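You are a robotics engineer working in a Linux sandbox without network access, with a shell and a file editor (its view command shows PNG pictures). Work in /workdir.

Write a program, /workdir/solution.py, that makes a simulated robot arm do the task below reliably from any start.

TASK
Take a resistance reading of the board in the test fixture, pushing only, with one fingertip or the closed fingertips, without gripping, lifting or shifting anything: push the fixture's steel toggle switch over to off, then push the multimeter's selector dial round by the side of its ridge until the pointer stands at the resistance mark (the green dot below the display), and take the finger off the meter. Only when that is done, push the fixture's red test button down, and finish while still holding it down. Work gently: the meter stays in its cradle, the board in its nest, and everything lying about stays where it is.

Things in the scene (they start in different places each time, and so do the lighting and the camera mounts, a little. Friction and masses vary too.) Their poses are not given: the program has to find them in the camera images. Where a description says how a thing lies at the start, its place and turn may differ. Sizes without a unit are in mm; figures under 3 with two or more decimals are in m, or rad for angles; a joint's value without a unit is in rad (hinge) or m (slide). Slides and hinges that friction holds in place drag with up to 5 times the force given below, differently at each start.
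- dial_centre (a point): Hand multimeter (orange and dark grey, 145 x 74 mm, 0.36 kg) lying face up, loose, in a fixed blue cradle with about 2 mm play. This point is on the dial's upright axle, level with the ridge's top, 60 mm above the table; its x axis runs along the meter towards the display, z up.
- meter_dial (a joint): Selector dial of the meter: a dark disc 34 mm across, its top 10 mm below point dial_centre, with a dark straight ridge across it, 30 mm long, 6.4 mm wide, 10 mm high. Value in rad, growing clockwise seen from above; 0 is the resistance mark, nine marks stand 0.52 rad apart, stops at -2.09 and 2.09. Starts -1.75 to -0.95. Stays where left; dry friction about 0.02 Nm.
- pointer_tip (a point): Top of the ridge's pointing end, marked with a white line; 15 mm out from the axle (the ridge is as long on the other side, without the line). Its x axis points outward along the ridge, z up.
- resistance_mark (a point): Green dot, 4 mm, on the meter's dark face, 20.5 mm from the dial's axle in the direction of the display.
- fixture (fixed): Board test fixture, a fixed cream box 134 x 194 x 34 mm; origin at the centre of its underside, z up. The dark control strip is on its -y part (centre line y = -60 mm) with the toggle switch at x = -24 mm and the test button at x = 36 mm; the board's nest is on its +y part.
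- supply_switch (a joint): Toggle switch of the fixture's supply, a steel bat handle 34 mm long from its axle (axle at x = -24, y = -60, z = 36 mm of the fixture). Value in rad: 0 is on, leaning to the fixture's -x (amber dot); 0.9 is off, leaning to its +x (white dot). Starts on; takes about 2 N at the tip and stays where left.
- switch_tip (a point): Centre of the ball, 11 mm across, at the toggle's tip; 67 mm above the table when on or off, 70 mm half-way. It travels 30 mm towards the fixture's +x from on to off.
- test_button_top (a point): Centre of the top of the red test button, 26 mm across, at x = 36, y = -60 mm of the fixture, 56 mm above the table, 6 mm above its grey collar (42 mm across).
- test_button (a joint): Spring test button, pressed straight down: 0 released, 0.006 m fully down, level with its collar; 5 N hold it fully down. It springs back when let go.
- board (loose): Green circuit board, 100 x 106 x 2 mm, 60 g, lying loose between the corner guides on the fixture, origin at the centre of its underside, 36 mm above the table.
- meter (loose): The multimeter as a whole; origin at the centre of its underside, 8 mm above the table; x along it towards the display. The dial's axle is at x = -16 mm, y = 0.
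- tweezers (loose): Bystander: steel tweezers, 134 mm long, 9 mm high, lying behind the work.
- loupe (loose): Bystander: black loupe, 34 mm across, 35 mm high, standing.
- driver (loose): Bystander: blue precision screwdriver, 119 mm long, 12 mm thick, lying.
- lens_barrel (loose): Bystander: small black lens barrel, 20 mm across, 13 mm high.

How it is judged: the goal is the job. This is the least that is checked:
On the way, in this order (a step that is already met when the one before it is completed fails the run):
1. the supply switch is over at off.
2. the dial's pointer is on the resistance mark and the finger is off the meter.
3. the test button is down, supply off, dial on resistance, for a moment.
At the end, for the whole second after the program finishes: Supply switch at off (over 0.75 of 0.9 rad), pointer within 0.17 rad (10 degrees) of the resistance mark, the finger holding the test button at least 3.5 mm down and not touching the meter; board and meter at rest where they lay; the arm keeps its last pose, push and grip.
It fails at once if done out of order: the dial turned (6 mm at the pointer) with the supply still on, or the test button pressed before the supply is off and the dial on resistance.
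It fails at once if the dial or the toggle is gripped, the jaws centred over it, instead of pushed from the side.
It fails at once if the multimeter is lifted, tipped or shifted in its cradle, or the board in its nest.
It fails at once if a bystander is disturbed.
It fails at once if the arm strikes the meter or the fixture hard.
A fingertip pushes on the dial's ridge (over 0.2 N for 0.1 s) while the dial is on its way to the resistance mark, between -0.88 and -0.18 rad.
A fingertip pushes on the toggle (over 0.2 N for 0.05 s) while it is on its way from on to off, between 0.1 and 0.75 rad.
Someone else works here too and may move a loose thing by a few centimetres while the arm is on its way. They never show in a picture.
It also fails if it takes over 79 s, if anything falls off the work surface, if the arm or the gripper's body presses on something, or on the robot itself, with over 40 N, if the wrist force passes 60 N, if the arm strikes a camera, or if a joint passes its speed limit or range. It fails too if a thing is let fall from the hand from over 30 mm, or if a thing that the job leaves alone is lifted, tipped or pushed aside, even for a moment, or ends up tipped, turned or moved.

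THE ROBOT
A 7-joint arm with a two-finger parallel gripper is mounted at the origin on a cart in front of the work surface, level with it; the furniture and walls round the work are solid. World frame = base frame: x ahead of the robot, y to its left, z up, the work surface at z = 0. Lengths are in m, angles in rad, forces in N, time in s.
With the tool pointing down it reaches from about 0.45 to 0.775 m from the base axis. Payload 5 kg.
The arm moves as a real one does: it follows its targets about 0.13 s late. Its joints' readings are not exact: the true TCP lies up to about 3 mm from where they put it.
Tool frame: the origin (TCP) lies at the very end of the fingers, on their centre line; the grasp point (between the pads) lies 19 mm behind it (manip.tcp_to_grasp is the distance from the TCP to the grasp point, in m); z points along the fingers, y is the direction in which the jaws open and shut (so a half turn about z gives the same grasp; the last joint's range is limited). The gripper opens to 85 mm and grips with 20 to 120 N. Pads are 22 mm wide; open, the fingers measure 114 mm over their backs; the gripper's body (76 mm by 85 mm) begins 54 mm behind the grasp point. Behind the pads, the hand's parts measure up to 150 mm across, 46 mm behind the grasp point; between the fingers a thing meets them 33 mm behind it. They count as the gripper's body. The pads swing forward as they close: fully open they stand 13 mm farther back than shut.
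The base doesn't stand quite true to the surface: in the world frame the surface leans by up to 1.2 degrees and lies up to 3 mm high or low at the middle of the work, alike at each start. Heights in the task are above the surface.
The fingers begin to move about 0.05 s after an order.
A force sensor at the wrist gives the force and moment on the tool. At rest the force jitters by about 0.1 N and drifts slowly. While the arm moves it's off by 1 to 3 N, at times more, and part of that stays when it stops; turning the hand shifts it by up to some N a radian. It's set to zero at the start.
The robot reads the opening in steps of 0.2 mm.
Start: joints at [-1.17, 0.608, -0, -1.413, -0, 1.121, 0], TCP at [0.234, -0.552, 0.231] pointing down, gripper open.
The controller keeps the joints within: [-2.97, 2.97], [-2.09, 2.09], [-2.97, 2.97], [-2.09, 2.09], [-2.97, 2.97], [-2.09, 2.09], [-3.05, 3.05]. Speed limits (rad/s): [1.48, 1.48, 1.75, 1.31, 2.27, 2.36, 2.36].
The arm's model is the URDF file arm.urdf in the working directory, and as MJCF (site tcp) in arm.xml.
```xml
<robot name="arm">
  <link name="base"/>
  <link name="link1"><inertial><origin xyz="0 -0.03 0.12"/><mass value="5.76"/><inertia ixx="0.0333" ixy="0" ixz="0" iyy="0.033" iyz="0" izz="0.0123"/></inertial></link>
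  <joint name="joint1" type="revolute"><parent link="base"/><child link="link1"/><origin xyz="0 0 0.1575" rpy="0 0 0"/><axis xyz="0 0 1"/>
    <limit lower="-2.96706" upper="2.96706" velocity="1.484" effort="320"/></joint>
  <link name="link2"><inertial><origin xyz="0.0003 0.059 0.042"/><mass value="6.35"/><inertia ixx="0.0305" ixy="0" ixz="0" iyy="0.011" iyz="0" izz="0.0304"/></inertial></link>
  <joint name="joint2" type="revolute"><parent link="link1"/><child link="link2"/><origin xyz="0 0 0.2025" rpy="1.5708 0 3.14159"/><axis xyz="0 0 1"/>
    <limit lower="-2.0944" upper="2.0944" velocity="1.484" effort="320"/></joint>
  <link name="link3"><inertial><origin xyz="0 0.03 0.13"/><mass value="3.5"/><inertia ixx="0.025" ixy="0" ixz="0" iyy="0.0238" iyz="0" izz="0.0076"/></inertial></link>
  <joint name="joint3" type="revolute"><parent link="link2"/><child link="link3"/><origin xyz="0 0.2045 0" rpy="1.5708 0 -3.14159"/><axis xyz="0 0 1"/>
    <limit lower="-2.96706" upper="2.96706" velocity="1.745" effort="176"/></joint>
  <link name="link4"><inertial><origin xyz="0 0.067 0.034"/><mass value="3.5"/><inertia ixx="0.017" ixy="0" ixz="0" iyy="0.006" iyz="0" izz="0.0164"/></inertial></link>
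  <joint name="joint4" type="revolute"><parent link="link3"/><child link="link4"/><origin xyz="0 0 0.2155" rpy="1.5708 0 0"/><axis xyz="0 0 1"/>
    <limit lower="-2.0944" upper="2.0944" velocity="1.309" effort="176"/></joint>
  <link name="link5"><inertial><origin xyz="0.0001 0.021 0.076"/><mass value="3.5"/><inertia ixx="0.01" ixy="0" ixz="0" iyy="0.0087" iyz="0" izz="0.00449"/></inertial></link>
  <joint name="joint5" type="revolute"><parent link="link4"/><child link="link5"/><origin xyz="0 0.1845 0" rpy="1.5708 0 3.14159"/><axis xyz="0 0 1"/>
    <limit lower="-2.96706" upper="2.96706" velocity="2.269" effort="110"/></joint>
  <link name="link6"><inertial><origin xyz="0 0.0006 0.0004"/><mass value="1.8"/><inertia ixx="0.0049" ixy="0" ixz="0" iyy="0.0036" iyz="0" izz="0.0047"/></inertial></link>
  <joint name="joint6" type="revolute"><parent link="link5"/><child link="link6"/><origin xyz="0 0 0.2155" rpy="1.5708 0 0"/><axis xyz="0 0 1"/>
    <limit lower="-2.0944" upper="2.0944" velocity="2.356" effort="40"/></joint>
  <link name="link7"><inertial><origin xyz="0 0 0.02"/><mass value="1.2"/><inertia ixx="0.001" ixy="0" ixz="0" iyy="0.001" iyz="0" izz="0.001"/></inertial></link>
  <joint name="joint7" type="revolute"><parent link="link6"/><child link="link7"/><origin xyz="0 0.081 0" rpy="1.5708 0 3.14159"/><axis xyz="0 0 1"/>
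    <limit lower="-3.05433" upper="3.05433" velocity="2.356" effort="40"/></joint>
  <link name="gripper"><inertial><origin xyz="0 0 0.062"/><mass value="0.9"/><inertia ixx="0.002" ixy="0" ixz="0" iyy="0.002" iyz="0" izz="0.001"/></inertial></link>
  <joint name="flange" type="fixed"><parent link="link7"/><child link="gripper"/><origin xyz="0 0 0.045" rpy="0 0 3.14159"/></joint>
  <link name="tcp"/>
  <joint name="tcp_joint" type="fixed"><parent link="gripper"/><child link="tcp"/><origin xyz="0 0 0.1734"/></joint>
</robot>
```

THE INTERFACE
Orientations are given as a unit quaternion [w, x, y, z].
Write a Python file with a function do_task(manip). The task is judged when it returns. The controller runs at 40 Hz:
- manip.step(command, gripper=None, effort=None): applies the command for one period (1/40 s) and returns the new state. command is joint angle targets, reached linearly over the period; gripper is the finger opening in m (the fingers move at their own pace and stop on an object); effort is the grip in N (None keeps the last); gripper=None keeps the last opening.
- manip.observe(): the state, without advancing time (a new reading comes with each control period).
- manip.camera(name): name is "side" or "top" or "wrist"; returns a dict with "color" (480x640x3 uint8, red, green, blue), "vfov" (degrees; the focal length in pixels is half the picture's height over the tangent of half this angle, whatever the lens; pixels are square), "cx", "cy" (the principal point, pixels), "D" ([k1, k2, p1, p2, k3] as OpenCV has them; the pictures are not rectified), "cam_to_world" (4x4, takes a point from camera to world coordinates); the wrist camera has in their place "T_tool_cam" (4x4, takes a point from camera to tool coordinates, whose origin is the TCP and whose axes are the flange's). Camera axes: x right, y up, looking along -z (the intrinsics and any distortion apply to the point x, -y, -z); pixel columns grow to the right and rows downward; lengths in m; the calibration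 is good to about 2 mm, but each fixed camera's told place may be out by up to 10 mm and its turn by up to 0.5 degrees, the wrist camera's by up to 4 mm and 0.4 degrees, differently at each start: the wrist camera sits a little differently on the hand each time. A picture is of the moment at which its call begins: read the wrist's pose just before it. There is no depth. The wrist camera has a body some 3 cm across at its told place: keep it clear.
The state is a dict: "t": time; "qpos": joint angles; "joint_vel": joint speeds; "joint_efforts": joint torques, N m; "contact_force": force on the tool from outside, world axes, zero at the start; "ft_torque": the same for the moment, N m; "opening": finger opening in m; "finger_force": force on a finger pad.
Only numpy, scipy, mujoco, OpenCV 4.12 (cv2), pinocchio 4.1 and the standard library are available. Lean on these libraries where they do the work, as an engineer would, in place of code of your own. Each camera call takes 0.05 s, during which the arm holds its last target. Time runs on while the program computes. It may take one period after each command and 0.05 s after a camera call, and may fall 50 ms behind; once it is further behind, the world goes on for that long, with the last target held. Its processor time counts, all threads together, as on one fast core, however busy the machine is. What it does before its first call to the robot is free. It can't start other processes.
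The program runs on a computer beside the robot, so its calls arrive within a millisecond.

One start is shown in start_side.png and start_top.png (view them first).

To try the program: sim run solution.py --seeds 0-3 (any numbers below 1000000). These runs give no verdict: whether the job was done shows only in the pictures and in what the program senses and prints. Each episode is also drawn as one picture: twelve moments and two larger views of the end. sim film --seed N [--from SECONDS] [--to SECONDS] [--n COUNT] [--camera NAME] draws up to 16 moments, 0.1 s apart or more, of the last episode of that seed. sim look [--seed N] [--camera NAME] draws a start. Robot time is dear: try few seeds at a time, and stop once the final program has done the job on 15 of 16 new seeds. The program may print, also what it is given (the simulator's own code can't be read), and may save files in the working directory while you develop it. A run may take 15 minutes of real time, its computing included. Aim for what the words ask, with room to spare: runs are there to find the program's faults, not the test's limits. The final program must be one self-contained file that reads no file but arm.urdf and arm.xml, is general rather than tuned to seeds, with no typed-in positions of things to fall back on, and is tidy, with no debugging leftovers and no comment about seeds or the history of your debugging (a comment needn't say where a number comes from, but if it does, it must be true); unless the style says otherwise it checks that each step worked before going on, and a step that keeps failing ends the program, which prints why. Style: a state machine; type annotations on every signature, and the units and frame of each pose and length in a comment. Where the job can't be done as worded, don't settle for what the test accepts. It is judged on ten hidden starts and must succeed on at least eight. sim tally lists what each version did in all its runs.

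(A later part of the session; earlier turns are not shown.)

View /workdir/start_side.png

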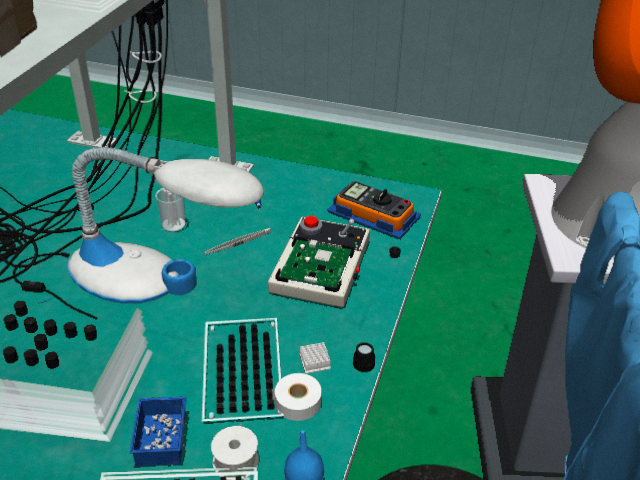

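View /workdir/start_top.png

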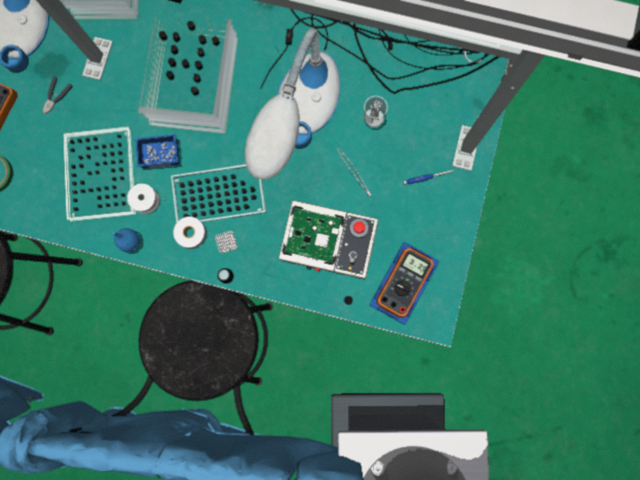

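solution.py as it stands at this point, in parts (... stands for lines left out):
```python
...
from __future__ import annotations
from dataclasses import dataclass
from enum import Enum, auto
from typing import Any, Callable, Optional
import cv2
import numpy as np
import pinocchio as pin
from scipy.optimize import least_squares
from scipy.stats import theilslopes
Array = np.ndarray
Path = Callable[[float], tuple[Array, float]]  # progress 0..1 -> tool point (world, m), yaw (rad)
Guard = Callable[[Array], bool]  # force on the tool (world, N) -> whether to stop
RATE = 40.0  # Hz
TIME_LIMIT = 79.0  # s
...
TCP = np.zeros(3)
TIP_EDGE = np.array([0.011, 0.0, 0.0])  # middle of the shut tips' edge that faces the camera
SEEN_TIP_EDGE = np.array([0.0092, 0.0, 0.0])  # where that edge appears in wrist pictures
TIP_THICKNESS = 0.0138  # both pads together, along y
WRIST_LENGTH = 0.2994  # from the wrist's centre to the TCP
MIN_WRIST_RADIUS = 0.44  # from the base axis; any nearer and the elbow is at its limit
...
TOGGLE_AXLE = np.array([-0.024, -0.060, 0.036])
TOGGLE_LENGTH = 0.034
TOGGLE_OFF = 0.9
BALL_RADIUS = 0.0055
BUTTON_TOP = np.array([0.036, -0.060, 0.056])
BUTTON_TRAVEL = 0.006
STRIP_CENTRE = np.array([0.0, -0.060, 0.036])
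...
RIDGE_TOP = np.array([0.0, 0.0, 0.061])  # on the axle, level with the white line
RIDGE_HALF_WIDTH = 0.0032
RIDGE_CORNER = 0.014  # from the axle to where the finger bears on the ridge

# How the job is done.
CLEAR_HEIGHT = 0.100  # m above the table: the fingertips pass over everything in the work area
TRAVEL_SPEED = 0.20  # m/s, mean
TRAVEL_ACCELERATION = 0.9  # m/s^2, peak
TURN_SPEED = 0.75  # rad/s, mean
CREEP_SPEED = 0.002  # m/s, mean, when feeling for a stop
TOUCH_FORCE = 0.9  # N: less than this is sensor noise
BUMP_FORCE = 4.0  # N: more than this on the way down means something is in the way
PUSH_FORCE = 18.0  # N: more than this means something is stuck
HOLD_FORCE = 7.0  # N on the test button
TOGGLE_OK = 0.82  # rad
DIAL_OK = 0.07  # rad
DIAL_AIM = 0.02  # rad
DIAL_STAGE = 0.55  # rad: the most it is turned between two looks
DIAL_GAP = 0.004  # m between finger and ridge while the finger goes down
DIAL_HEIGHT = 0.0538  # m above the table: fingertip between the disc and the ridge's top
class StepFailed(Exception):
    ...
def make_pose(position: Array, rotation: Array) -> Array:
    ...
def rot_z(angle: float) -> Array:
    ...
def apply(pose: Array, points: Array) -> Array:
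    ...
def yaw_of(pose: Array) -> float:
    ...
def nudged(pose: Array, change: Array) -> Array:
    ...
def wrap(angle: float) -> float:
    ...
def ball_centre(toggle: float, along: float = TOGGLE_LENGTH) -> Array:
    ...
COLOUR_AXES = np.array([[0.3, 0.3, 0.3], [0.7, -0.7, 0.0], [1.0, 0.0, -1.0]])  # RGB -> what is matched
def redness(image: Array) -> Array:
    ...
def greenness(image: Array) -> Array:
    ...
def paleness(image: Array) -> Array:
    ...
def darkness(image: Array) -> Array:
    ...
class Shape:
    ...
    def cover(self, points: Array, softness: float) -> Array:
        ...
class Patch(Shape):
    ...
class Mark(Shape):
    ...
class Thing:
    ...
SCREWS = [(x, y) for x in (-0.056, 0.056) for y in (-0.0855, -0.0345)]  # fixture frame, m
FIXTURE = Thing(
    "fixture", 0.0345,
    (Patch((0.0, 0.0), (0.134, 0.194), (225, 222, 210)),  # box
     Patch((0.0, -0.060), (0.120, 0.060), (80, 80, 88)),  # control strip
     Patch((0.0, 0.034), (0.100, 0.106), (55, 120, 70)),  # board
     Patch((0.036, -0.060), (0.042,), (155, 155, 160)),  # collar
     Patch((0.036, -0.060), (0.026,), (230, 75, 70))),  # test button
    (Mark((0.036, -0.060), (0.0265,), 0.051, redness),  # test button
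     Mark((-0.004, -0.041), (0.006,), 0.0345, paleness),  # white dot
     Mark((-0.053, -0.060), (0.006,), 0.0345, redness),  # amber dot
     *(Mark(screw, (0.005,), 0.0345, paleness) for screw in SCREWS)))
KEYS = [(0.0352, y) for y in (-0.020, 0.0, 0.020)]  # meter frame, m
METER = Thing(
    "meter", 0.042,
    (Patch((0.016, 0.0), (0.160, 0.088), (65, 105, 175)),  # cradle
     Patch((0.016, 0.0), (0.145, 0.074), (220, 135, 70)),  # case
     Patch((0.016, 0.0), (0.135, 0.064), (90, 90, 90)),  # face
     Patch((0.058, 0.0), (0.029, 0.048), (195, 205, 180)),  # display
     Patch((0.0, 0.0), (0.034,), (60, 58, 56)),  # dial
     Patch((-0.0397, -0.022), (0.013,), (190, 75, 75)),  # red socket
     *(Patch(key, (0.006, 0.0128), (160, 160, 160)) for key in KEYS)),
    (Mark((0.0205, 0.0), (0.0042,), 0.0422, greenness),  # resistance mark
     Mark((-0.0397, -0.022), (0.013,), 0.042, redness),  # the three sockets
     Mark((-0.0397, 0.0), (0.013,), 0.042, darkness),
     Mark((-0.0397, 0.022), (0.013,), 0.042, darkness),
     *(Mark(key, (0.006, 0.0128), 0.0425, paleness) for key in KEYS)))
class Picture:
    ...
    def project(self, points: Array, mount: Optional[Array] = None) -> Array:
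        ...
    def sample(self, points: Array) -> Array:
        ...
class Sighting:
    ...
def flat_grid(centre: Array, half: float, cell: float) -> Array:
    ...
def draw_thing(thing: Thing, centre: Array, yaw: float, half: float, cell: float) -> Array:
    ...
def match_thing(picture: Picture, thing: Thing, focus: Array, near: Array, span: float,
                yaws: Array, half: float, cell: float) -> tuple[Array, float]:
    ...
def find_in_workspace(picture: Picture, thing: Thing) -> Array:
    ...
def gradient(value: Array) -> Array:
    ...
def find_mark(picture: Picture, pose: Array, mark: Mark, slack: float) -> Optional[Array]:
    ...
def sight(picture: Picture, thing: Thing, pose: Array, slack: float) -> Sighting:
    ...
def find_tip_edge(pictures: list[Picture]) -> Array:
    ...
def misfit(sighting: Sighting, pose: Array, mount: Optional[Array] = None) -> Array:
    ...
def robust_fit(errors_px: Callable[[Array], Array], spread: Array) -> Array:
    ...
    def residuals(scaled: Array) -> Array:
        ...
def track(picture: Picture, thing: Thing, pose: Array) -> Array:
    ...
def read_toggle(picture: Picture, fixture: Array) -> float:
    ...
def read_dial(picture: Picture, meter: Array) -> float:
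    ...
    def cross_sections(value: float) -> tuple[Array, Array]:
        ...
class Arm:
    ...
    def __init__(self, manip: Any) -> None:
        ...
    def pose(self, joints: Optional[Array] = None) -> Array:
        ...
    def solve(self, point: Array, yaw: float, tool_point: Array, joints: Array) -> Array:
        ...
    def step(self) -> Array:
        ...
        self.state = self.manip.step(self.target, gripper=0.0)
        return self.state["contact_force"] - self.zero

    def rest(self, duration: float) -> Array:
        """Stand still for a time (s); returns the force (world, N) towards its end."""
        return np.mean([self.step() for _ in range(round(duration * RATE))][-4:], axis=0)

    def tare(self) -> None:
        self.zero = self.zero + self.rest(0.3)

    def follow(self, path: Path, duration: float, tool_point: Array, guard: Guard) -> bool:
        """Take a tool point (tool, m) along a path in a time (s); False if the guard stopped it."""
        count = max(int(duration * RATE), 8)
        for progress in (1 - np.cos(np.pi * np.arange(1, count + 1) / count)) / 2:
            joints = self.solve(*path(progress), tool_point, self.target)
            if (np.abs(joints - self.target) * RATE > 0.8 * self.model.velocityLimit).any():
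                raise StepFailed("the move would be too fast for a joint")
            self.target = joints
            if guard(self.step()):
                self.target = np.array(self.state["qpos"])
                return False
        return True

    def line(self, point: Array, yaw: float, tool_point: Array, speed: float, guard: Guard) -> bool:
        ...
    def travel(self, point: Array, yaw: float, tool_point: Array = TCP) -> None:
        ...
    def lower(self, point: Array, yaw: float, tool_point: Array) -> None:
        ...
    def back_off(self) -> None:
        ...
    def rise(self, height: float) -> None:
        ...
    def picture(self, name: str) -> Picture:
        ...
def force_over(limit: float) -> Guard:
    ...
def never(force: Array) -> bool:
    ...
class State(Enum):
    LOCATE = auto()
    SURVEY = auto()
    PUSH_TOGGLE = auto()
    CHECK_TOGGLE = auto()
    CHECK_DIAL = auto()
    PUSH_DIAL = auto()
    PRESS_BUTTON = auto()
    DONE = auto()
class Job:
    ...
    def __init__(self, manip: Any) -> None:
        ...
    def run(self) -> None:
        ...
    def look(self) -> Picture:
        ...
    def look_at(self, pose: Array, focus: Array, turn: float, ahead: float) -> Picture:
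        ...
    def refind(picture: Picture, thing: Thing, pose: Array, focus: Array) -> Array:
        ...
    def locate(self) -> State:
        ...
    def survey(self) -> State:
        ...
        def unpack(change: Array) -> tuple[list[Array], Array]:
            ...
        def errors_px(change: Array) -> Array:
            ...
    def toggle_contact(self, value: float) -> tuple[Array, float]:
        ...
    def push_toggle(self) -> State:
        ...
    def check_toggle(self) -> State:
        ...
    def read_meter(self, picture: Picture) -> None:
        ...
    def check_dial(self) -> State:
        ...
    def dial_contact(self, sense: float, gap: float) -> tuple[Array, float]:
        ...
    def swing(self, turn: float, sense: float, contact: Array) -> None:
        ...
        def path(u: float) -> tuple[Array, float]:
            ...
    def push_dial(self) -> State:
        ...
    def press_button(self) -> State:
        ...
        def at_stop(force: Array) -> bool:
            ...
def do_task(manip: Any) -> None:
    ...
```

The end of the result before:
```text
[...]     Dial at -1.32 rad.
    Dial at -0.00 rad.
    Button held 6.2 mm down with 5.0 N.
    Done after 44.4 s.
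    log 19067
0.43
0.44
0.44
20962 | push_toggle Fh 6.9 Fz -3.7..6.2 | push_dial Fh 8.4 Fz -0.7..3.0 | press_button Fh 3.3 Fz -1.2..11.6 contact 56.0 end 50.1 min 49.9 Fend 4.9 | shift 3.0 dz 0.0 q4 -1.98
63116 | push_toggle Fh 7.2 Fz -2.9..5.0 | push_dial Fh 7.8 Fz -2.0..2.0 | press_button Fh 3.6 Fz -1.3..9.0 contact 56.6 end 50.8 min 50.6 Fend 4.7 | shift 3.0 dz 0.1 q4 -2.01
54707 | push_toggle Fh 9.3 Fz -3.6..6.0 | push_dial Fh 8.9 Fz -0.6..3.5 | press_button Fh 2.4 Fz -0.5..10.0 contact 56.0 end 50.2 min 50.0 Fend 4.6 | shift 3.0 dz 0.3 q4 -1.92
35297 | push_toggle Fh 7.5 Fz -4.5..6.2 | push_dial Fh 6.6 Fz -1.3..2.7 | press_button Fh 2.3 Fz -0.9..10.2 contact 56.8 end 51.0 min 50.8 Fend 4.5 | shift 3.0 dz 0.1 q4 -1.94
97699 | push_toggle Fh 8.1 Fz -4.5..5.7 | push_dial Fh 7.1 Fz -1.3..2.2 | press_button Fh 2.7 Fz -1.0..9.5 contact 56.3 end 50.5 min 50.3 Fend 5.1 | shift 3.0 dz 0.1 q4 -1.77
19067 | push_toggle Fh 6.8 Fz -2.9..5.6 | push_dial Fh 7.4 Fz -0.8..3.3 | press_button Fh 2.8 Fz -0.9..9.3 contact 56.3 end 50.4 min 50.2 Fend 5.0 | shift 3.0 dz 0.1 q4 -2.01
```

```bash
cd /workdir; python - <<'E'
s=open('solution.py').read()
def rep(a,b):
    global s
    assert a in s,a
    s=s.replace(a,b)
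i=s.index("    def follow("); j=s.index("            if guard(self.step())")
s=s[:i]+'''    def shortest_duration(self, path: Path, tool_point: Array) -> float:
        """Least time (s) for a path that keeps the joints' speeds down; checks that it is in reach."""
        samples = 16
        joints = [self.solve(*path(0.0), tool_point, self.target)]
        for progress in np.arange(1, samples + 1) / samples:
            joints.append(self.solve(*path(progress), tool_point, joints[-1]))
        slowest = (np.abs(np.diff(joints, axis=0)) / self.model.velocityLimit).max()
        return float(np.pi / 2 * samples * slowest / JOINT_SPEED_SHARE)

    def follow(self, path: Path, duration: float, tool_point: Array, guard: Guard) -> bool:
        """Take a tool point (tool, m) along a path in a time (s); False if the guard stopped it."""
        count = round(max(duration, self.shortest_duration(path, tool_point)) * RATE)
        for progress in (1 - np.cos(np.pi * np.arange(1, count + 1) / count)) / 2:
            self.target = self.solve(*path(progress), tool_point, self.target)
'''+s[j:]
rep("CREEP_SPEED = 0.002","JOINT_SPEED_SHARE = 0.6  # of each joint's limit\nCREEP_SPEED = 0.002")
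open('solution.py','w').write(s)
E
cat solution.py > dev/p3.py; cat >> dev/p3.py <<'E'
def do_task(manip):
    cv2.setNumThreads(1); j=Job(manip); g=globals(); rd=read_dial; st={'n':0,'bias':0}
    ct,pd=j.check_toggle,j.push_dial
    def a():
        r=ct(); j.meter=nudged(j.meter,np.array([.03,-.03,0,0,0,.15])); return r
    def b():
        st['n']+=1; st['bias']=-.25 if st['n']==1 else 0
        try: return pd()
        finally: st['bias']=0
    def r(p,m):
        v=rd(p,m); print('  ',round(v,3),(m[:3,3]*1e3).round(1)); return v+(st['bias'] if v>-.8 else 0)
    g['read_dial']=r; j.check_toggle=a; j.push_dial=b; j.run()
E
sim run dev/p3.py --seeds 110; cat solution.py; awk 'length>120' solution.py
```

```text
seed 110: ran (56.74 s, 0.82 s of it while the program computed)
  peaks (forces smoothed over 0.04 s; joint_speed as a share of its limit): {'wrist_N': 10.43, 'joint_speed': 0.5}
  printed:
    Toggle at 0.90 rad.
       -1.667 [503.5 -29.2   4.3]
    Dial at -1.67 rad.
       -1.671 [503.5 -28.9   4.4]
       -1.38 [505.5 -29.6   4.3]
       -0.835 [505.6 -30.1   4.3]
       -0.35 [505.5 -31.4   4.4]
       0.162 [505.5 -31.6   4.6]
       0.243 [505.5 -31.7   4.8]
       0.241 [505.4 -31.6   4.7]
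    Dial at 0.24 rad.
       0.24 [505.4 -31.6   4.6]
       0.191 [505.5 -31.7   4.7]
       -0.005 [505.5 -31.7   4.8]
       -0.009 [505.4 -31.6   4.7]
    Dial at -0.01 rad.
    Button held 6.2 mm down with 4.6 N.
    Done after 55.4 s.
seed 110 drawn, picture: /workdir/pics/film_23_110.png
1 run
"""Resistance reading: supply switch off, dial to the green dot, test button held down.

The top camera finds the fixture and the meter roughly. Wrist pictures of their markings and of
the fingertips then give both poses and the wrist camera's true mount in one least-squares fit.
All pushing is done with the jaws shut, watched by the wrist force sensor.

Units are m, rad, N and s; names ending in _px are pixels. Poses are 4x4 matrices. Frames:
  world    the robot's base frame, as the joint readings put it
  tool     origin at the TCP, z along the fingers, y across the jaws, x towards the wrist camera
  fixture  origin at the centre of its underside, x from "on" to "off", z up
  meter    origin on the dial's axle at table level, x towards the display, z up
"""
from __future__ import annotations

from dataclasses import dataclass
from enum import Enum, auto
from typing import Any, Callable, Optional

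import cv2
import numpy as np
import pinocchio as pin
from scipy.optimize import least_squares
from scipy.stats import theilslopes

Array = np.ndarray
Path = Callable[[float], tuple[Array, float]]  # progress 0..1 -> tool point (world, m), yaw (rad)
Guard = Callable[[Array], bool]  # force on the tool (world, N) -> whether to stop

RATE = 40.0  # Hz
TIME_LIMIT = 79.0  # s

# The hand (tool frame, m).
TCP = np.zeros(3)
TIP_EDGE = np.array([0.011, 0.0, 0.0])  # middle of the shut tips' edge that faces the camera
SEEN_TIP_EDGE = np.array([0.0092, 0.0, 0.0])  # where that edge appears in wrist pictures
TIP_THICKNESS = 0.0138  # both pads together, along y
WRIST_LENGTH = 0.2994  # from the wrist's centre to the TCP
MIN_WRIST_RADIUS = 0.44  # from the base axis; any nearer and the elbow is at its limit

# The fixture (fixture frame, m and rad).
TOGGLE_AXLE = np.array([-0.024, -0.060, 0.036])
TOGGLE_LENGTH = 0.034
TOGGLE_OFF = 0.9
BALL_RADIUS = 0.0055
BUTTON_TOP = np.array([0.036, -0.060, 0.056])
BUTTON_TRAVEL = 0.006
STRIP_CENTRE = np.array([0.0, -0.060, 0.036])

# The meter (meter frame, m).
RIDGE_TOP = np.array([0.0, 0.0, 0.061])  # on the axle, level with the white line
RIDGE_HALF_WIDTH = 0.0032
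RIDGE_CORNER = 0.014  # from the axle to where the finger bears on the ridge

# How the job is done.
CLEAR_HEIGHT = 0.100  # m above the table: the fingertips pass over everything in the work area
TRAVEL_SPEED = 0.20  # m/s, mean
TRAVEL_ACCELERATION = 0.9  # m/s^2, peak
TURN_SPEED = 0.75  # rad/s, mean
JOINT_SPEED_SHARE = 0.6  # of each joint's limit
CREEP_SPEED = 0.002  # m/s, mean, when feeling for a stop
TOUCH_FORCE = 0.9  # N: less than this is sensor noise
BUMP_FORCE = 4.0  # N: more than this on the way down means something is in the way
PUSH_FORCE = 18.0  # N: more than this means something is stuck
HOLD_FORCE = 7.0  # N on the test button
TOGGLE_OK = 0.82  # rad
DIAL_OK = 0.07  # rad
DIAL_AIM = 0.02  # rad
DIAL_STAGE = 0.55  # rad: the most it is turned between two looks
DIAL_GAP = 0.004  # m between finger and ridge while the finger goes down
DIAL_HEIGHT = 0.0538  # m above the table: fingertip between the disc and the ridge's top


class StepFailed(Exception):
    """A step did not work; the message says why."""


# ---------------------------------------------------------------------------------- geometry

def make_pose(position: Array, rotation: Array) -> Array:
    """Pose from a position (m) and a 3x3 rotation, both in the parent frame."""
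    return pin.SE3(rotation, np.asarray(position, float)).homogeneous


def rot_z(angle: float) -> Array:
    """Rotation by an angle (rad) about z."""
    return pin.exp3(np.array([0.0, 0.0, angle]))


def apply(pose: Array, points: Array) -> Array:
    """Points (m) taken from a pose's own frame to its parent frame."""
    return np.asarray(points) @ pose[:3, :3].T + pose[:3, 3]


def yaw_of(pose: Array) -> float:
    """Heading (rad) of a pose's x axis in its parent frame."""
    return float(np.arctan2(pose[1, 0], pose[0, 0]))


def nudged(pose: Array, change: Array) -> Array:
    """Pose shifted by change[:3] (m) and turned by change[3:] (rad), both in parent axes."""
    return make_pose(pose[:3, 3] + change[:3], pin.exp3(change[3:]) @ pose[:3, :3])


def wrap(angle: float) -> float:
    """An angle (rad) brought into -pi..pi."""
    return float((angle + np.pi) % (2 * np.pi) - np.pi)


def ball_centre(toggle: float, along: float = TOGGLE_LENGTH) -> Array:
    """Point (fixture frame, m) that far along the toggle's handle at a toggle value (rad)."""
    lean = toggle - TOGGLE_OFF / 2
    return TOGGLE_AXLE + along * np.array([np.sin(lean), 0.0, np.cos(lean)])


# ---------------------------------------------------------------------------- what things look like

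COLOUR_AXES = np.array([[0.3, 0.3, 0.3], [0.7, -0.7, 0.0], [1.0, 0.0, -1.0]])  # RGB -> what is matched


def redness(image: Array) -> Array:
    return (image[..., 0] - image[..., 2]) / (image[..., 0] + image[..., 2] + 20)


def greenness(image: Array) -> Array:
    return (image[..., 1] - image[..., 0]) / (image[..., 1] + image[..., 0] + 20)


def paleness(image: Array) -> Array:
    return np.log(image.min(axis=-1) + 20)


def darkness(image: Array) -> Array:
    return -paleness(image)


@dataclass(frozen=True)
class Shape:
    """A disc (size: its diameter) or a rectangle (size: along x and y); thing's frame, m."""
    centre: tuple[float, float]
    size: tuple[float, ...]

    def cover(self, points: Array, softness: float) -> Array:
        """1 at points (m) inside the shape, fading to 0 across an edge `softness` (m) wide."""
        offset = np.abs(points[..., :2] - self.centre)
        if len(self.size) == 1:
            outside = np.linalg.norm(offset, axis=-1) - self.size[0] / 2
        else:
            outside = (offset - np.array(self.size) / 2).max(axis=-1)
        return np.clip(0.5 - outside / softness, 0, 1).astype(np.float32)


@dataclass(frozen=True)
class Patch(Shape):
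    """A coloured area of a thing seen from above."""
    colour: tuple[int, int, int]


@dataclass(frozen=True)
class Mark(Shape):
    """A crisp feature that stands out in one colour measure."""
    height: float  # m above the table
    measure: Callable[[Array], Array]


@dataclass(frozen=True)
class Thing:
    name: str
    face_height: float  # m above the table
    patches: tuple[Patch, ...]
    marks: tuple[Mark, ...]


SCREWS = [(x, y) for x in (-0.056, 0.056) for y in (-0.0855, -0.0345)]  # fixture frame, m
FIXTURE = Thing(
    "fixture", 0.0345,
    (Patch((0.0, 0.0), (0.134, 0.194), (225, 222, 210)),  # box
     Patch((0.0, -0.060), (0.120, 0.060), (80, 80, 88)),  # control strip
     Patch((0.0, 0.034), (0.100, 0.106), (55, 120, 70)),  # board
     Patch((0.036, -0.060), (0.042,), (155, 155, 160)),  # collar
     Patch((0.036, -0.060), (0.026,), (230, 75, 70))),  # test button
    (Mark((0.036, -0.060), (0.0265,), 0.051, redness),  # test button
     Mark((-0.004, -0.041), (0.006,), 0.0345, paleness),  # white dot
     Mark((-0.053, -0.060), (0.006,), 0.0345, redness),  # amber dot
     *(Mark(screw, (0.005,), 0.0345, paleness) for screw in SCREWS)))

KEYS = [(0.0352, y) for y in (-0.020, 0.0, 0.020)]  # meter frame, m
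METER = Thing(
    "meter", 0.042,
    (Patch((0.016, 0.0), (0.160, 0.088), (65, 105, 175)),  # cradle
     Patch((0.016, 0.0), (0.145, 0.074), (220, 135, 70)),  # case
     Patch((0.016, 0.0), (0.135, 0.064), (90, 90, 90)),  # face
     Patch((0.058, 0.0), (0.029, 0.048), (195, 205, 180)),  # display
     Patch((0.0, 0.0), (0.034,), (60, 58, 56)),  # dial
     Patch((-0.0397, -0.022), (0.013,), (190, 75, 75)),  # red socket
     *(Patch(key, (0.006, 0.0128), (160, 160, 160)) for key in KEYS)),
    (Mark((0.0205, 0.0), (0.0042,), 0.0422, greenness),  # resistance mark
     Mark((-0.0397, -0.022), (0.013,), 0.042, redness),  # the three sockets
     Mark((-0.0397, 0.0), (0.013,), 0.042, darkness),
     Mark((-0.0397, 0.022), (0.013,), 0.042, darkness),
     *(Mark(key, (0.006, 0.0128), 0.0425, paleness) for key in KEYS)))


# ------------------------------------------------------------------------------------ vision

@dataclass
class Picture:
    image: Array  # float32 RGB
    focal_px: float
    centre_px: Array
    distortion: Array
    carrier: Array  # pose in the world of what carries the camera: the tool, or the world itself
    mount: Array  # camera pose on its carrier

    def project(self, points: Array, mount: Optional[Array] = None) -> Array:
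        """Pixels of world points (m, shape ...x3), optionally with another camera mount."""
        camera = self.carrier @ (self.mount if mount is None else mount)
        local = (np.asarray(points) - camera[:3, 3]) @ camera[:3, :3] * (1, -1, -1)
        x, y = local[..., 0] / local[..., 2], local[..., 1] / local[..., 2]
        k1, k2, p1, p2, k3 = self.distortion
        r2 = x * x + y * y
        radial = 1 + r2 * (k1 + r2 * (k2 + r2 * k3))
        bent = (x * radial + 2 * p1 * x * y + p2 * (r2 + 2 * x * x),
                y * radial + 2 * p2 * x * y + p1 * (r2 + 2 * y * y))
        return np.stack(bent, axis=-1) * self.focal_px + self.centre_px

    def sample(self, points: Array) -> Array:
        """Colours at a 2-D array of world points (m); mid-grey outside the picture."""
        return cv2.remap(self.image, self.project(points).astype(np.float32), None,
                         cv2.INTER_LINEAR, borderValue=(110, 110, 110))


@dataclass
class Sighting:
    """The marks of one thing found in one wrist picture."""
    picture: Picture
    points: Array  # thing's frame, m
    pixels: Array


def flat_grid(centre: Array, half: float, cell: float) -> Array:
    """Square of points (m) round a centre at its height; columns run along x, rows along y."""
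    steps = cell * np.arange(-round(half / cell), round(half / cell) + 1)
    x, y = np.meshgrid(steps, steps)
    return np.asarray(centre) + np.dstack([x, y, np.zeros_like(x)])


def draw_thing(thing: Thing, centre: Array, yaw: float, half: float, cell: float) -> Array:
    """Zero-mean top view of a thing at a yaw (rad), round a point of it (thing's frame, m)."""
    points = flat_grid(np.zeros(3), half, cell) @ rot_z(yaw) + centre
    drawing = np.zeros((*points.shape[:2], 4), np.float32)  # colour and coverage
    for patch in thing.patches:
        drawing += patch.cover(points, 1.5 * cell)[..., None] * ((*patch.colour, 1) - drawing)
    colour, cover = drawing[..., :3], drawing[..., 3:]
    return colour - cover * colour.sum(axis=(0, 1)) / cover.sum()


def match_thing(picture: Picture, thing: Thing, focus: Array, near: Array, span: float,
                yaws: Array, half: float, cell: float) -> tuple[Array, float]:
    """Best level pose (world) of a thing, and its correlation, by template matching.

    The thing's point `focus` (its frame, m) is sought within `span` (m) of `near` (world, m) at
    the given yaws (rad); the template reaches `half` (m) from it in cells of `cell` (m).
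    """
    grid = flat_grid(near, span + half, cell)
    view = cv2.transform(cv2.GaussianBlur(picture.sample(grid), (0, 0), 0.6), COLOUR_AXES)
    best_score, best_pose = -1.0, np.eye(4)
    for yaw in yaws:
        drawing = cv2.transform(draw_thing(thing, focus, yaw, half, cell), COLOUR_AXES)
        _, score, _, (col, row) = cv2.minMaxLoc(cv2.matchTemplate(view, drawing, cv2.TM_CCOEFF_NORMED))
        if score > best_score:
            spot = grid[row + len(drawing) // 2, col + len(drawing) // 2]
            best_score, best_pose = score, make_pose(spot - rot_z(yaw) @ focus, rot_z(yaw))
    return best_pose, best_score


def find_in_workspace(picture: Picture, thing: Thing) -> Array:
    """Rough pose (world) of a thing anywhere in front of the arm, from a fixed camera."""
    focus = np.array([*thing.patches[0].centre, thing.face_height])
    half = np.hypot(*thing.patches[0].size) / 2
    mid_reach = np.array([0.61, 0.0, thing.face_height])  # world, m
    pose, _ = match_thing(picture, thing, focus, mid_reach, 0.33, np.radians(np.arange(-180, 180, 8)), half, 0.005)
    pose, score = match_thing(picture, thing, focus, apply(pose, focus), 0.012,
                              yaw_of(pose) + np.radians(np.arange(-8, 9, 2)), half, 0.002)
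    if score < 0.3:
        raise StepFailed(f"the top camera does not show the {thing.name} (match {score:.2f})")
    return pose


def gradient(value: Array) -> Array:
    """Two-channel change of a value per cell, along columns and rows."""
    return np.dstack([cv2.Sobel(value, cv2.CV_32F, dx, 1 - dx) / 8 for dx in (1, 0)])


def find_mark(picture: Picture, pose: Array, mark: Mark, slack: float) -> Optional[Array]:
    """Pixel of a mark within `slack` (m) of where the thing's pose (world) puts it, or None.

    It matches the directions of the outline's edges, which a shadow across the mark leaves intact.
    """
    cell, faint_edge = 0.0003, 150.0  # m; change of the measure per m
    centre, half = np.array([*mark.centre, mark.height]), max(mark.size) / 2 + 3 * cell
    outline = gradient(mark.cover(flat_grid(centre, half, cell), 2 * cell))
    edges = gradient(mark.measure(picture.sample(apply(pose, flat_grid(centre, half + slack, cell))))) / cell
    edges /= np.sqrt((edges ** 2).sum(axis=-1, keepdims=True) + faint_edge ** 2)
    score = cv2.matchTemplate(edges, outline, cv2.TM_CCORR) / np.linalg.norm(outline, axis=-1).sum()
    _, best, _, (col, row) = cv2.minMaxLoc(score)
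    if best < 0.45 or min(col, row) < 2 or max(col, row) > len(score) - 3:
        return None
    peak = cv2.moments(np.maximum(score[row - 2:row + 3, col - 2:col + 3] - 0.75 * best, 0))
    offset = np.array([col + peak["m10"] / peak["m00"], row + peak["m01"] / peak["m00"]]) - 2 - len(score) // 2
    return picture.project(apply(pose, centre + np.r_[offset * cell, 0.0]))


def sight(picture: Picture, thing: Thing, pose: Array, slack: float) -> Sighting:
    """All the marks of a thing that are found near where its pose (world) puts them."""
    found = [((*mark.centre, mark.height), find_mark(picture, pose, mark, slack)) for mark in thing.marks]
    found = [pair for pair in found if pair[1] is not None]
    if len(found) < 4:
        raise StepFailed(f"only {len(found)} marks of the {thing.name} are visible")
< truncated lines 342-523 >
...), duration, tool_point, guard)

    def travel(self, point: Array, yaw: float, tool_point: Array = TCP) -> None:
        """Move through free space to a point (world, m) and yaw (rad)."""
        distance = np.linalg.norm(point - apply(self.pose(self.target), tool_point))
        speed = np.clip(np.sqrt(TRAVEL_ACCELERATION * distance / 5), CREEP_SPEED, TRAVEL_SPEED)
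        self.zero = self.state["contact_force"]
        if not self.line(point, yaw, tool_point, speed, force_over(PUSH_FORCE)):
            raise StepFailed("the hand met something on its way")

    def lower(self, point: Array, yaw: float, tool_point: Array) -> None:
        """Bring a tool point (tool, m) down from above to a free point (world, m), feeling its way."""
        self.travel(point + (0, 0, 0.025), yaw, tool_point)
        self.tare()
        if not self.line(point, yaw, tool_point, 0.02, force_over(BUMP_FORCE)):
            raise StepFailed("the fingertips met something on their way down")
        self.tare()

    def back_off(self) -> None:
        """Take the fingertips' pushing edge clear of what it touches, so that rising drags nothing."""
        now = self.pose(self.target)
        self.line(now[:3, 3] - rot_z(yaw_of(now)) @ (0.005, 0.0, 0.0), yaw_of(now), TCP, 0.008, never)

    def rise(self, height: float) -> None:
        """Lift the TCP straight up to a height (world, m), if it is lower."""
        now = self.pose(self.target)
        if now[2, 3] < height - 0.002:
            self.line(np.r_[now[:2, 3], height], yaw_of(now), TCP, 0.06, never)

    def picture(self, name: str) -> Picture:
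        """A picture taken at rest, with the camera's told mount."""
        self.rest(0.35)
        tool = self.pose()
        shot = self.manip.camera(name)
        carrier, mount = (tool, shot["T_tool_cam"]) if name == "wrist" else (np.eye(4), shot["cam_to_world"])
        focal_px = len(shot["color"]) / 2 / np.tan(np.radians(shot["vfov"]) / 2)
        return Picture(shot["color"].astype(np.float32), focal_px, np.array([shot["cx"], shot["cy"]]),
                       np.array(shot["D"]), carrier, np.array(mount))


def force_over(limit: float) -> Guard:
    """Guard that trips when the force passes a limit (N)."""
    return lambda force: bool(np.linalg.norm(force) > limit)


def never(force: Array) -> bool:
    """Guard for retreats, which no force (world, N) should stop."""
    return False


# ------------------------------------------------------------------------------ state machine

class State(Enum):
    LOCATE = auto()
    SURVEY = auto()
    PUSH_TOGGLE = auto()
    CHECK_TOGGLE = auto()
    CHECK_DIAL = auto()
    PUSH_DIAL = auto()
    PRESS_BUTTON = auto()
    DONE = auto()


class Job:
    """One method for each state; each returns the next state or raises StepFailed."""

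    def __init__(self, manip: Any) -> None:
        self.arm = Arm(manip)
        self.fixture = np.eye(4)  # pose in the world
        self.meter = np.eye(4)  # pose in the world
        self.mount: Optional[Array] = None  # fitted pose of the wrist camera in the tool frame
        self.backdrops: list[Picture] = []  # wrist pictures with the jaws shut
        self.toggle = 0.0  # rad, as last read
        self.dial = 0.0  # rad, as last read
        self.setbacks = 0  # steps failed in a row

    def run(self) -> None:
        # For each state: what it does, where to take up again if it fails, how often it may run.
        states = {
            State.LOCATE: (self.locate, State.LOCATE, 3),
            State.SURVEY: (self.survey, State.SURVEY, 3),
            State.PUSH_TOGGLE: (self.push_toggle, State.CHECK_TOGGLE, 3),
            State.CHECK_TOGGLE: (self.check_toggle, State.CHECK_TOGGLE, 5),
            State.CHECK_DIAL: (self.check_dial, State.CHECK_DIAL, 7),
            State.PUSH_DIAL: (self.push_dial, State.CHECK_DIAL, 4),
            State.PRESS_BUTTON: (self.press_button, State.PRESS_BUTTON, 3),
        }
        runs = dict.fromkeys(states, 0)
        state = State.LOCATE
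        while state is not State.DONE:
            action, fallback, allowed = states[state]
            if runs[state] == allowed:
                print(f"Giving up: {state.name} has not worked in {allowed} tries.")
                return
            if self.arm.state["t"] > TIME_LIMIT - 6:
                print(f"Giving up: no time is left for {state.name}.")
                return
            runs[state] += 1
            try:
                state, self.setbacks = action(), 0
            except StepFailed as reason:
                print(f"{state.name} failed: {reason}.")
                self.arm.rise(CLEAR_HEIGHT)
                state, self.setbacks = fallback, self.setbacks + 1
        print(f"Done after {self.arm.state['t']:.1f} s.")

    def look(self) -> Picture:
        """A wrist picture, with the fitted camera mount once there is one."""
        picture = self.arm.picture("wrist")
        if self.mount is not None:
            picture.mount = self.mount
        return picture

    def look_at(self, pose: Array, focus: Array, turn: float, ahead: float) -> Picture:
        """Wrist picture with a thing's point (its frame, m) `ahead` (m) of the fingertips.

        The hand is turned by `turn` (rad) from the thing's pose (world). After a setback it looks
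        from a little farther off, which moves shadows and glints.
        """
        spot = np.r_[focus[:2], CLEAR_HEIGHT] - rot_z(turn) @ (ahead + 0.012 * (self.setbacks % 3), 0.0, 0.0)
        self.arm.travel(apply(pose, spot), yaw_of(pose) + turn)
        return self.look()

    @staticmethod
    def refind(picture: Picture, thing: Thing, pose: Array, focus: Array) -> Array:
        """Pose (world) of a thing that may be a few centimetres from where it was thought to be."""
        focus = np.r_[focus[:2], thing.face_height]
        found = pose
        for span, turns, cell in ((0.06, np.arange(-24, 25, 4), 0.003), (0.006, np.arange(-3, 4, 1.5), 0.001)):
            found, score = match_thing(picture, thing, focus, apply(found, focus), span,
                                       yaw_of(found) + np.radians(turns), 0.07, cell)
        if score < 0.3:
            raise StepFailed(f"the wrist camera does not show the {thing.name} (match {score:.2f})")
        return make_pose(found[:3, 3], rot_z(yaw_of(found) - yaw_of(pose)) @ pose[:3, :3])

    def locate(self) -> State:
        """Find the fixture and the meter from above while the jaws shut."""
        top = self.arm.picture("top")
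        self.fixture = find_in_workspace(top, FIXTURE)
        self.meter = find_in_workspace(top, METER)
        self.arm.rest(0.5)
        if self.arm.state["opening"] > 0.002:
            raise StepFailed("the jaws have not shut")
        self.backdrops.append(self.look())
        halfway = (self.arm.pose()[:2, 3] + self.meter[:2, 3]) / 2
        self.arm.travel(np.r_[halfway, 2 * CLEAR_HEIGHT], yaw_of(self.meter) - np.pi / 2)
        self.backdrops.append(self.look())
        return State.SURVEY

    def survey(self) -> State:
        """Fit both things' poses and the wrist camera's mount to views a quarter turn apart."""
        things, poses = (METER, FIXTURE), [self.meter, self.fixture]
        views = ((0, RIDGE_TOP, -np.pi / 2, 0.025), (1, STRIP_CENTRE, -np.pi / 2, 0.025), (1, STRIP_CENTRE, 0.0, 0.050))
        sightings = []
        for index, focus, turn, ahead in views:
            picture = self.look_at(poses[index], focus, turn, ahead)
            self.backdrops.append(picture)
            poses[index] = self.refind(picture, things[index], poses[index], focus)
            sightings.append((index, sight(picture, things[index], poses[index], 0.006)))
        tip_px = find_tip_edge(self.backdrops)

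        def unpack(change: Array) -> tuple[list[Array], Array]:
            """Both things' poses (world), which share the table's lean, and the mount (tool)."""
            lean, mount, shifts = change[:2], change[2:8], change[8:].reshape(2, 4)
            return ([nudged(pose, np.r_[shift[:3], lean, shift[3]]) for pose, shift in zip(poses, shifts)],
                    nudged(picture.mount, mount))

        def errors_px(change: Array) -> Array:
            fitted, mount = unpack(change)
            tip_error = picture.project(apply(picture.carrier, SEEN_TIP_EDGE), mount) - tip_px
            return np.concatenate([misfit(sighting, fitted[i], mount) for i, sighting in sightings] + [tip_error])

        lean_spread = [0.015] * 2  # rad
        mount_spread = [0.004] * 3 + [0.005] * 3  # m, rad
        shift_spread = [0.02, 0.02, 0.01, 0.1]  # m, rad
        change = robust_fit(errors_px, np.array(lean_spread + mount_spread + 2 * shift_spread))
        (self.meter, self.fixture), self.mount = unpack(change)
        return State.PUSH_TOGGLE

    def toggle_contact(self, value: float) -> tuple[Array, float]:
        """Where the finger bears on the ball (world, m) and the hand's yaw (rad) at a toggle value (rad).

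        The finger climbs as the ball turns, so that the two roll on each other without rubbing.
        """
        offset = BALL_RADIUS * np.array([-1.0, 0.0, value - TOGGLE_OFF / 2])
        return apply(self.fixture, ball_centre(value) + offset), yaw_of(self.fixture)

    def push_toggle(self) -> State:
        """Push the toggle's ball over with the edge of one fingertip, until it meets its stop."""
        arm, forward = self.arm, self.fixture[:3, 0]
        contact = TIP_EDGE + (0.0, TIP_THICKNESS / 4, -0.006)  # tool frame, m
        start, end = self.toggle - 0.18, TOGGLE_OFF - 0.04  # rad
        point, yaw = self.toggle_contact(start)
        arm.travel(np.r_[point[:2], self.fixture[2, 3] + CLEAR_HEIGHT], yaw, contact)
        arm.lower(point, yaw, contact)
        try:
            if not arm.follow(lambda u: self.toggle_contact(start + u * (end - start)), 3.5, contact,
                              force_over(PUSH_FORCE)):
                raise StepFailed("the toggle is stuck")
            drag = -arm.rest(0.1) @ forward
            arm.line(*self.toggle_contact(TOGGLE_OFF + 0.04), contact, CREEP_SPEED,
                     lambda force: -force @ forward > drag + 3.0)
        finally:
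            arm.back_off()
        arm.rise(self.fixture[2, 3] + CLEAR_HEIGHT)
        return State.CHECK_TOGGLE

    def check_toggle(self) -> State:
        """Read the toggle from the side."""
        picture = self.look_at(self.fixture, TOGGLE_AXLE, -np.pi / 2, 0.025)
        self.fixture = track(picture, FIXTURE, self.fixture)
        self.toggle = read_toggle(picture, self.fixture)
        print(f"Toggle at {self.toggle:.2f} rad.")
        return State.CHECK_DIAL if self.toggle > TOGGLE_OK else State.PUSH_TOGGLE

    def read_meter(self, picture: Picture) -> None:
        """Bring the meter's pose and the dial's value up to date."""
        self.meter = track(picture, METER, self.meter)
        self.dial = read_dial(picture, self.meter)

    def check_dial(self) -> State:
        """Find the meter afresh, as it may have been moved, and read its dial."""
        picture = self.look_at(self.meter, RIDGE_TOP, -np.pi / 2, 0.020)
        self.meter = self.refind(picture, METER, self.meter, RIDGE_TOP)
        self.read_meter(picture)
        print(f"Dial at {self.dial:.2f} rad.")
        return State.PRESS_BUTTON if abs(self.dial) < DIAL_OK else State.PUSH_DIAL

    def dial_contact(self, sense: float, gap: float) -> tuple[Array, float]:
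        """Point (world, m) a gap (m) beside the ridge's end, and the hand's yaw (rad) to push there.

        Clockwise (sense 1) that is the pointing end, back (sense -1) the other end. The hand is
        skewed so that it bears on the very end, where the least force is needed.
        """
        local = np.array([sense * RIDGE_CORNER, RIDGE_HALF_WIDTH + gap, DIAL_HEIGHT])
        return apply(self.meter, rot_z(-self.dial) @ local), yaw_of(self.meter) - self.dial - np.pi / 2 - sense * 0.08

    def swing(self, turn: float, sense: float, contact: Array) -> None:
        """Carry the finger's contact point (tool, m) clockwise round the dial's axle by a turn (rad)."""
        now = self.arm.pose(self.arm.target)
        start, start_yaw = apply(np.linalg.inv(self.meter), apply(now, contact)), yaw_of(now)
        end_yaw = start_yaw + wrap(self.dial_contact(sense, 0.0)[1] - turn - start_yaw)

        def path(u: float) -> tuple[Array, float]:
            return apply(self.meter, rot_z(-u * turn) @ start), start_yaw + u * (end_yaw - start_yaw)

        if not self.arm.follow(path, 0.5 + abs(turn) / 0.4, contact, force_over(PUSH_FORCE)):
            raise StepFailed("the dial is stuck")

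    def push_dial(self) -> State:
        """Push the ridge round in stages, the hand turning with it, and close in on the mark by sight.

        The meter gives way within its cradle's play, so the axle is found anew for each stage.
        """
        arm, sense = self.arm, -np.sign(self.dial)
        contact = TIP_EDGE + (0.0, sense * TIP_THICKNESS / 4, 0.0)  # tool frame, m
        point, yaw = self.dial_contact(sense, DIAL_GAP)
        arm.travel(point + (0.0, 0.0, 0.030), yaw, contact)
        self.read_meter(self.look())
        arm.lower(*self.dial_contact(sense, DIAL_GAP), contact)
        try:
            arm.line(*self.dial_contact(sense, 0.0), contact, 0.006, force_over(PUSH_FORCE))
            for _ in range(8):
                left = -sense * self.dial
                if left < DIAL_AIM:
                    break
                self.swing(sense * (min(left - 0.1, DIAL_STAGE) if left > 0.2 else left), sense, contact)
                self.read_meter(self.look())
        finally:
            arm.back_off()
        arm.rise(self.meter[2, 3] + CLEAR_HEIGHT)
        return State.CHECK_DIAL

    def press_button(self) -> State:
        """Press the test button down to its stop and keep it there."""
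        arm, yaw = self.arm, yaw_of(self.fixture) - np.pi / 2
        self.fixture = track(self.look_at(self.fixture, BUTTON_TOP, -np.pi / 2, 0.015), FIXTURE, self.fixture)
        top, up = apply(self.fixture, BUTTON_TOP), self.fixture[:3, 2]
        arm.lower(top + 0.005 * up, yaw, TCP)
        last_free = arm.pose()[:3, 3]  # TCP (world, m) when it last felt nothing

        def at_stop(force: Array) -> bool:
            nonlocal last_free
            if force @ up < TOUCH_FORCE:
                last_free = arm.pose()[:3, 3]
            return bool(force @ up > HOLD_FORCE)

        if arm.line(top - BUTTON_TRAVEL / 2 * up, yaw, TCP, 0.007, at_stop):
            arm.line(top - 1.5 * BUTTON_TRAVEL * up, yaw, TCP, CREEP_SPEED, at_stop)
        push = arm.rest(0.6) @ up
        depth = (last_free - arm.pose()[:3, 3]) @ up
        print(f"Button held {1000 * depth:.1f} mm down with {push:.1f} N.")
        if depth < 0.0045 or push < 3.5:
            raise StepFailed("the button is not down")
        return State.DONE


def do_task(manip: Any) -> None:
    cv2.setNumThreads(1)
    Job(manip).run()
```

```bash
cd /workdir; python - <<'E'
s=open('solution.py').read()
def rep(a,b):
    global s
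    assert a in s,a
    s=s.replace(a,b)
rep("ball_centre","handle_point")
rep('"""Point (fixture frame, m) that far along the toggle\'s handle at a toggle value (rad)."""','"""Point (fixture frame, m) along the handle, by default the ball\'s centre, at a toggle value (rad)."""')
rep("any nearer and the elbow is at its limit","any nearer and the elbow comes close to its limit")
rep("def redness(","# Measures of an RGB image whose edges change little with the strength of the light.\n\ndef redness(")
rep("class Thing:\n",'class Thing:\n    """What a thing looks like: patches to find it roughly, marks to place it exactly."""\n')
rep("class Picture:\n",'class Picture:\n    """A camera picture with the calibration and pose (m) it was taken with."""\n')
rep("    def tare(self) -> None:\n",'    def tare(self) -> None:\n        """Take the present force reading as zero."""\n')
rep("    def run(self) -> None:\n",'    def run(self) -> None:\n        """Go from state to state until the job is done or a step keeps failing."""\n')
rep("        views = ((0, RIDGE_TOP, -np.pi / 2, 0.025), (1, STRIP_CENTRE, -np.pi / 2, 0.025), (1, STRIP_CENTRE, 0.0, 0.050))\n",
"""        # Which thing, its point to look at (m), the hand's turn (rad), how far ahead the point lies (m).
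        views = ((0, RIDGE_TOP, -np.pi / 2, 0.025),
                 (1, STRIP_CENTRE, -np.pi / 2, 0.025),
                 (1, STRIP_CENTRE, 0.0, 0.050))
""")
rep("Array = np.ndarray\n","Array = np.ndarray\n")
open('solution.py','w').write(s)
E
sim run solution.py --seeds 200-207 | grep -v printed
```

```text
seed 200: ran (47.67 s, 0.54 s of it while the program computed)
  peaks (forces smoothed over 0.04 s; joint_speed as a share of its limit): {'wrist_N': 9.04, 'joint_speed': 0.5}
    Toggle at 0.90 rad.
    Dial at -1.70 rad.
    Dial at -0.00 rad.
    Button held 6.3 mm down with 4.9 N.
    Done after 46.4 s.
seed 201: ran (44.88 s, 0.57 s of it while the program computed)
  peaks (forces smoothed over 0.04 s; joint_speed as a share of its limit): {'wrist_N': 10.25, 'joint_speed': 0.58}
    Toggle at 0.90 rad.
    Dial at -1.04 rad.
    Dial at 0.00 rad.
    Button held 6.3 mm down with 5.1 N.
    Done after 43.6 s.
seed 202: ran (47.58 s, 0.7 s of it while the program computed)
  peaks (forces smoothed over 0.04 s; joint_speed as a share of its limit): {'wrist_N': 9.54, 'joint_speed': 0.5}
    Toggle at 0.91 rad.
    Dial at -1.58 rad.
    Dial at -0.00 rad.
    Button held 6.2 mm down with 4.9 N.
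    Done after 46.3 s.
seed 203: ran (45.42 s, 0.62 s of it while the program computed)
  peaks (forces smoothed over 0.04 s; joint_speed as a share of its limit): {'wrist_N': 10.27, 'joint_speed': 0.57}
    Toggle at 0.90 rad.
    Dial at -1.18 rad.
    Dial at -0.00 rad.
    Button held 6.3 mm down with 4.6 N.
    Done after 44.1 s.
seed 204: ran (43.03 s, 0.65 s of it while the program computed)
  peaks (forces smoothed over 0.04 s; joint_speed as a share of its limit): {'wrist_N': 9.75, 'joint_speed': 0.53}
    Toggle at 0.91 rad.
    Dial at -0.97 rad.
    Dial at -0.01 rad.
    Button held 5.9 mm down with 4.6 N.
    Done after 41.7 s.
seed 205: ran (46.63 s, 0.72 s of it while the program computed)
  peaks (forces smoothed over 0.04 s; joint_speed as a share of its limit): {'wrist_N': 9.72, 'joint_speed': 0.5}
    Toggle at 0.90 rad.
    Dial at -1.44 rad.
    Dial at 0.01 rad.
    Button held 6.2 mm down with 4.7 N.
    Done after 45.3 s.
seed 206: ran (45.43 s, 0.63 s of it while the program computed)
  peaks (forces smoothed over 0.04 s; joint_speed as a share of its limit): {'wrist_N': 10.21, 'joint_speed': 0.5}
    Toggle at 0.90 rad.
    Dial at -1.25 rad.
    Dial at -0.00 rad.
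    Button held 6.1 mm down with 5.0 N.
    Done after 44.1 s.
seed 207: ran (44.98 s, 0.71 s of it while the program computed)
  peaks (forces smoothed over 0.04 s; joint_speed as a share of its limit): {'wrist_N': 10.48, 'joint_speed': 0.5}
    Toggle at 0.91 rad.
    Dial at -1.22 rad.
    Dial at -0.00 rad.
    Button held 6.2 mm down with 5.1 N.
    Done after 43.7 s.
seed 200 drawn, picture: /workdir/pics/film_31_200.png
seed 201 drawn, picture: /workdir/pics/film_31_201.png
seed 202 drawn, picture: /workdir/pics/film_31_202.png
seed 203 drawn, picture: /workdir/pics/film_31_203.png
seed 204 drawn, picture: /workdir/pics/film_31_204.png
seed 205 drawn, picture: /workdir/pics/film_31_205.png
seed 206 drawn, picture: /workdir/pics/film_31_206.png
seed 207 drawn, picture: /workdir/pics/film_31_207.png
8 run
```

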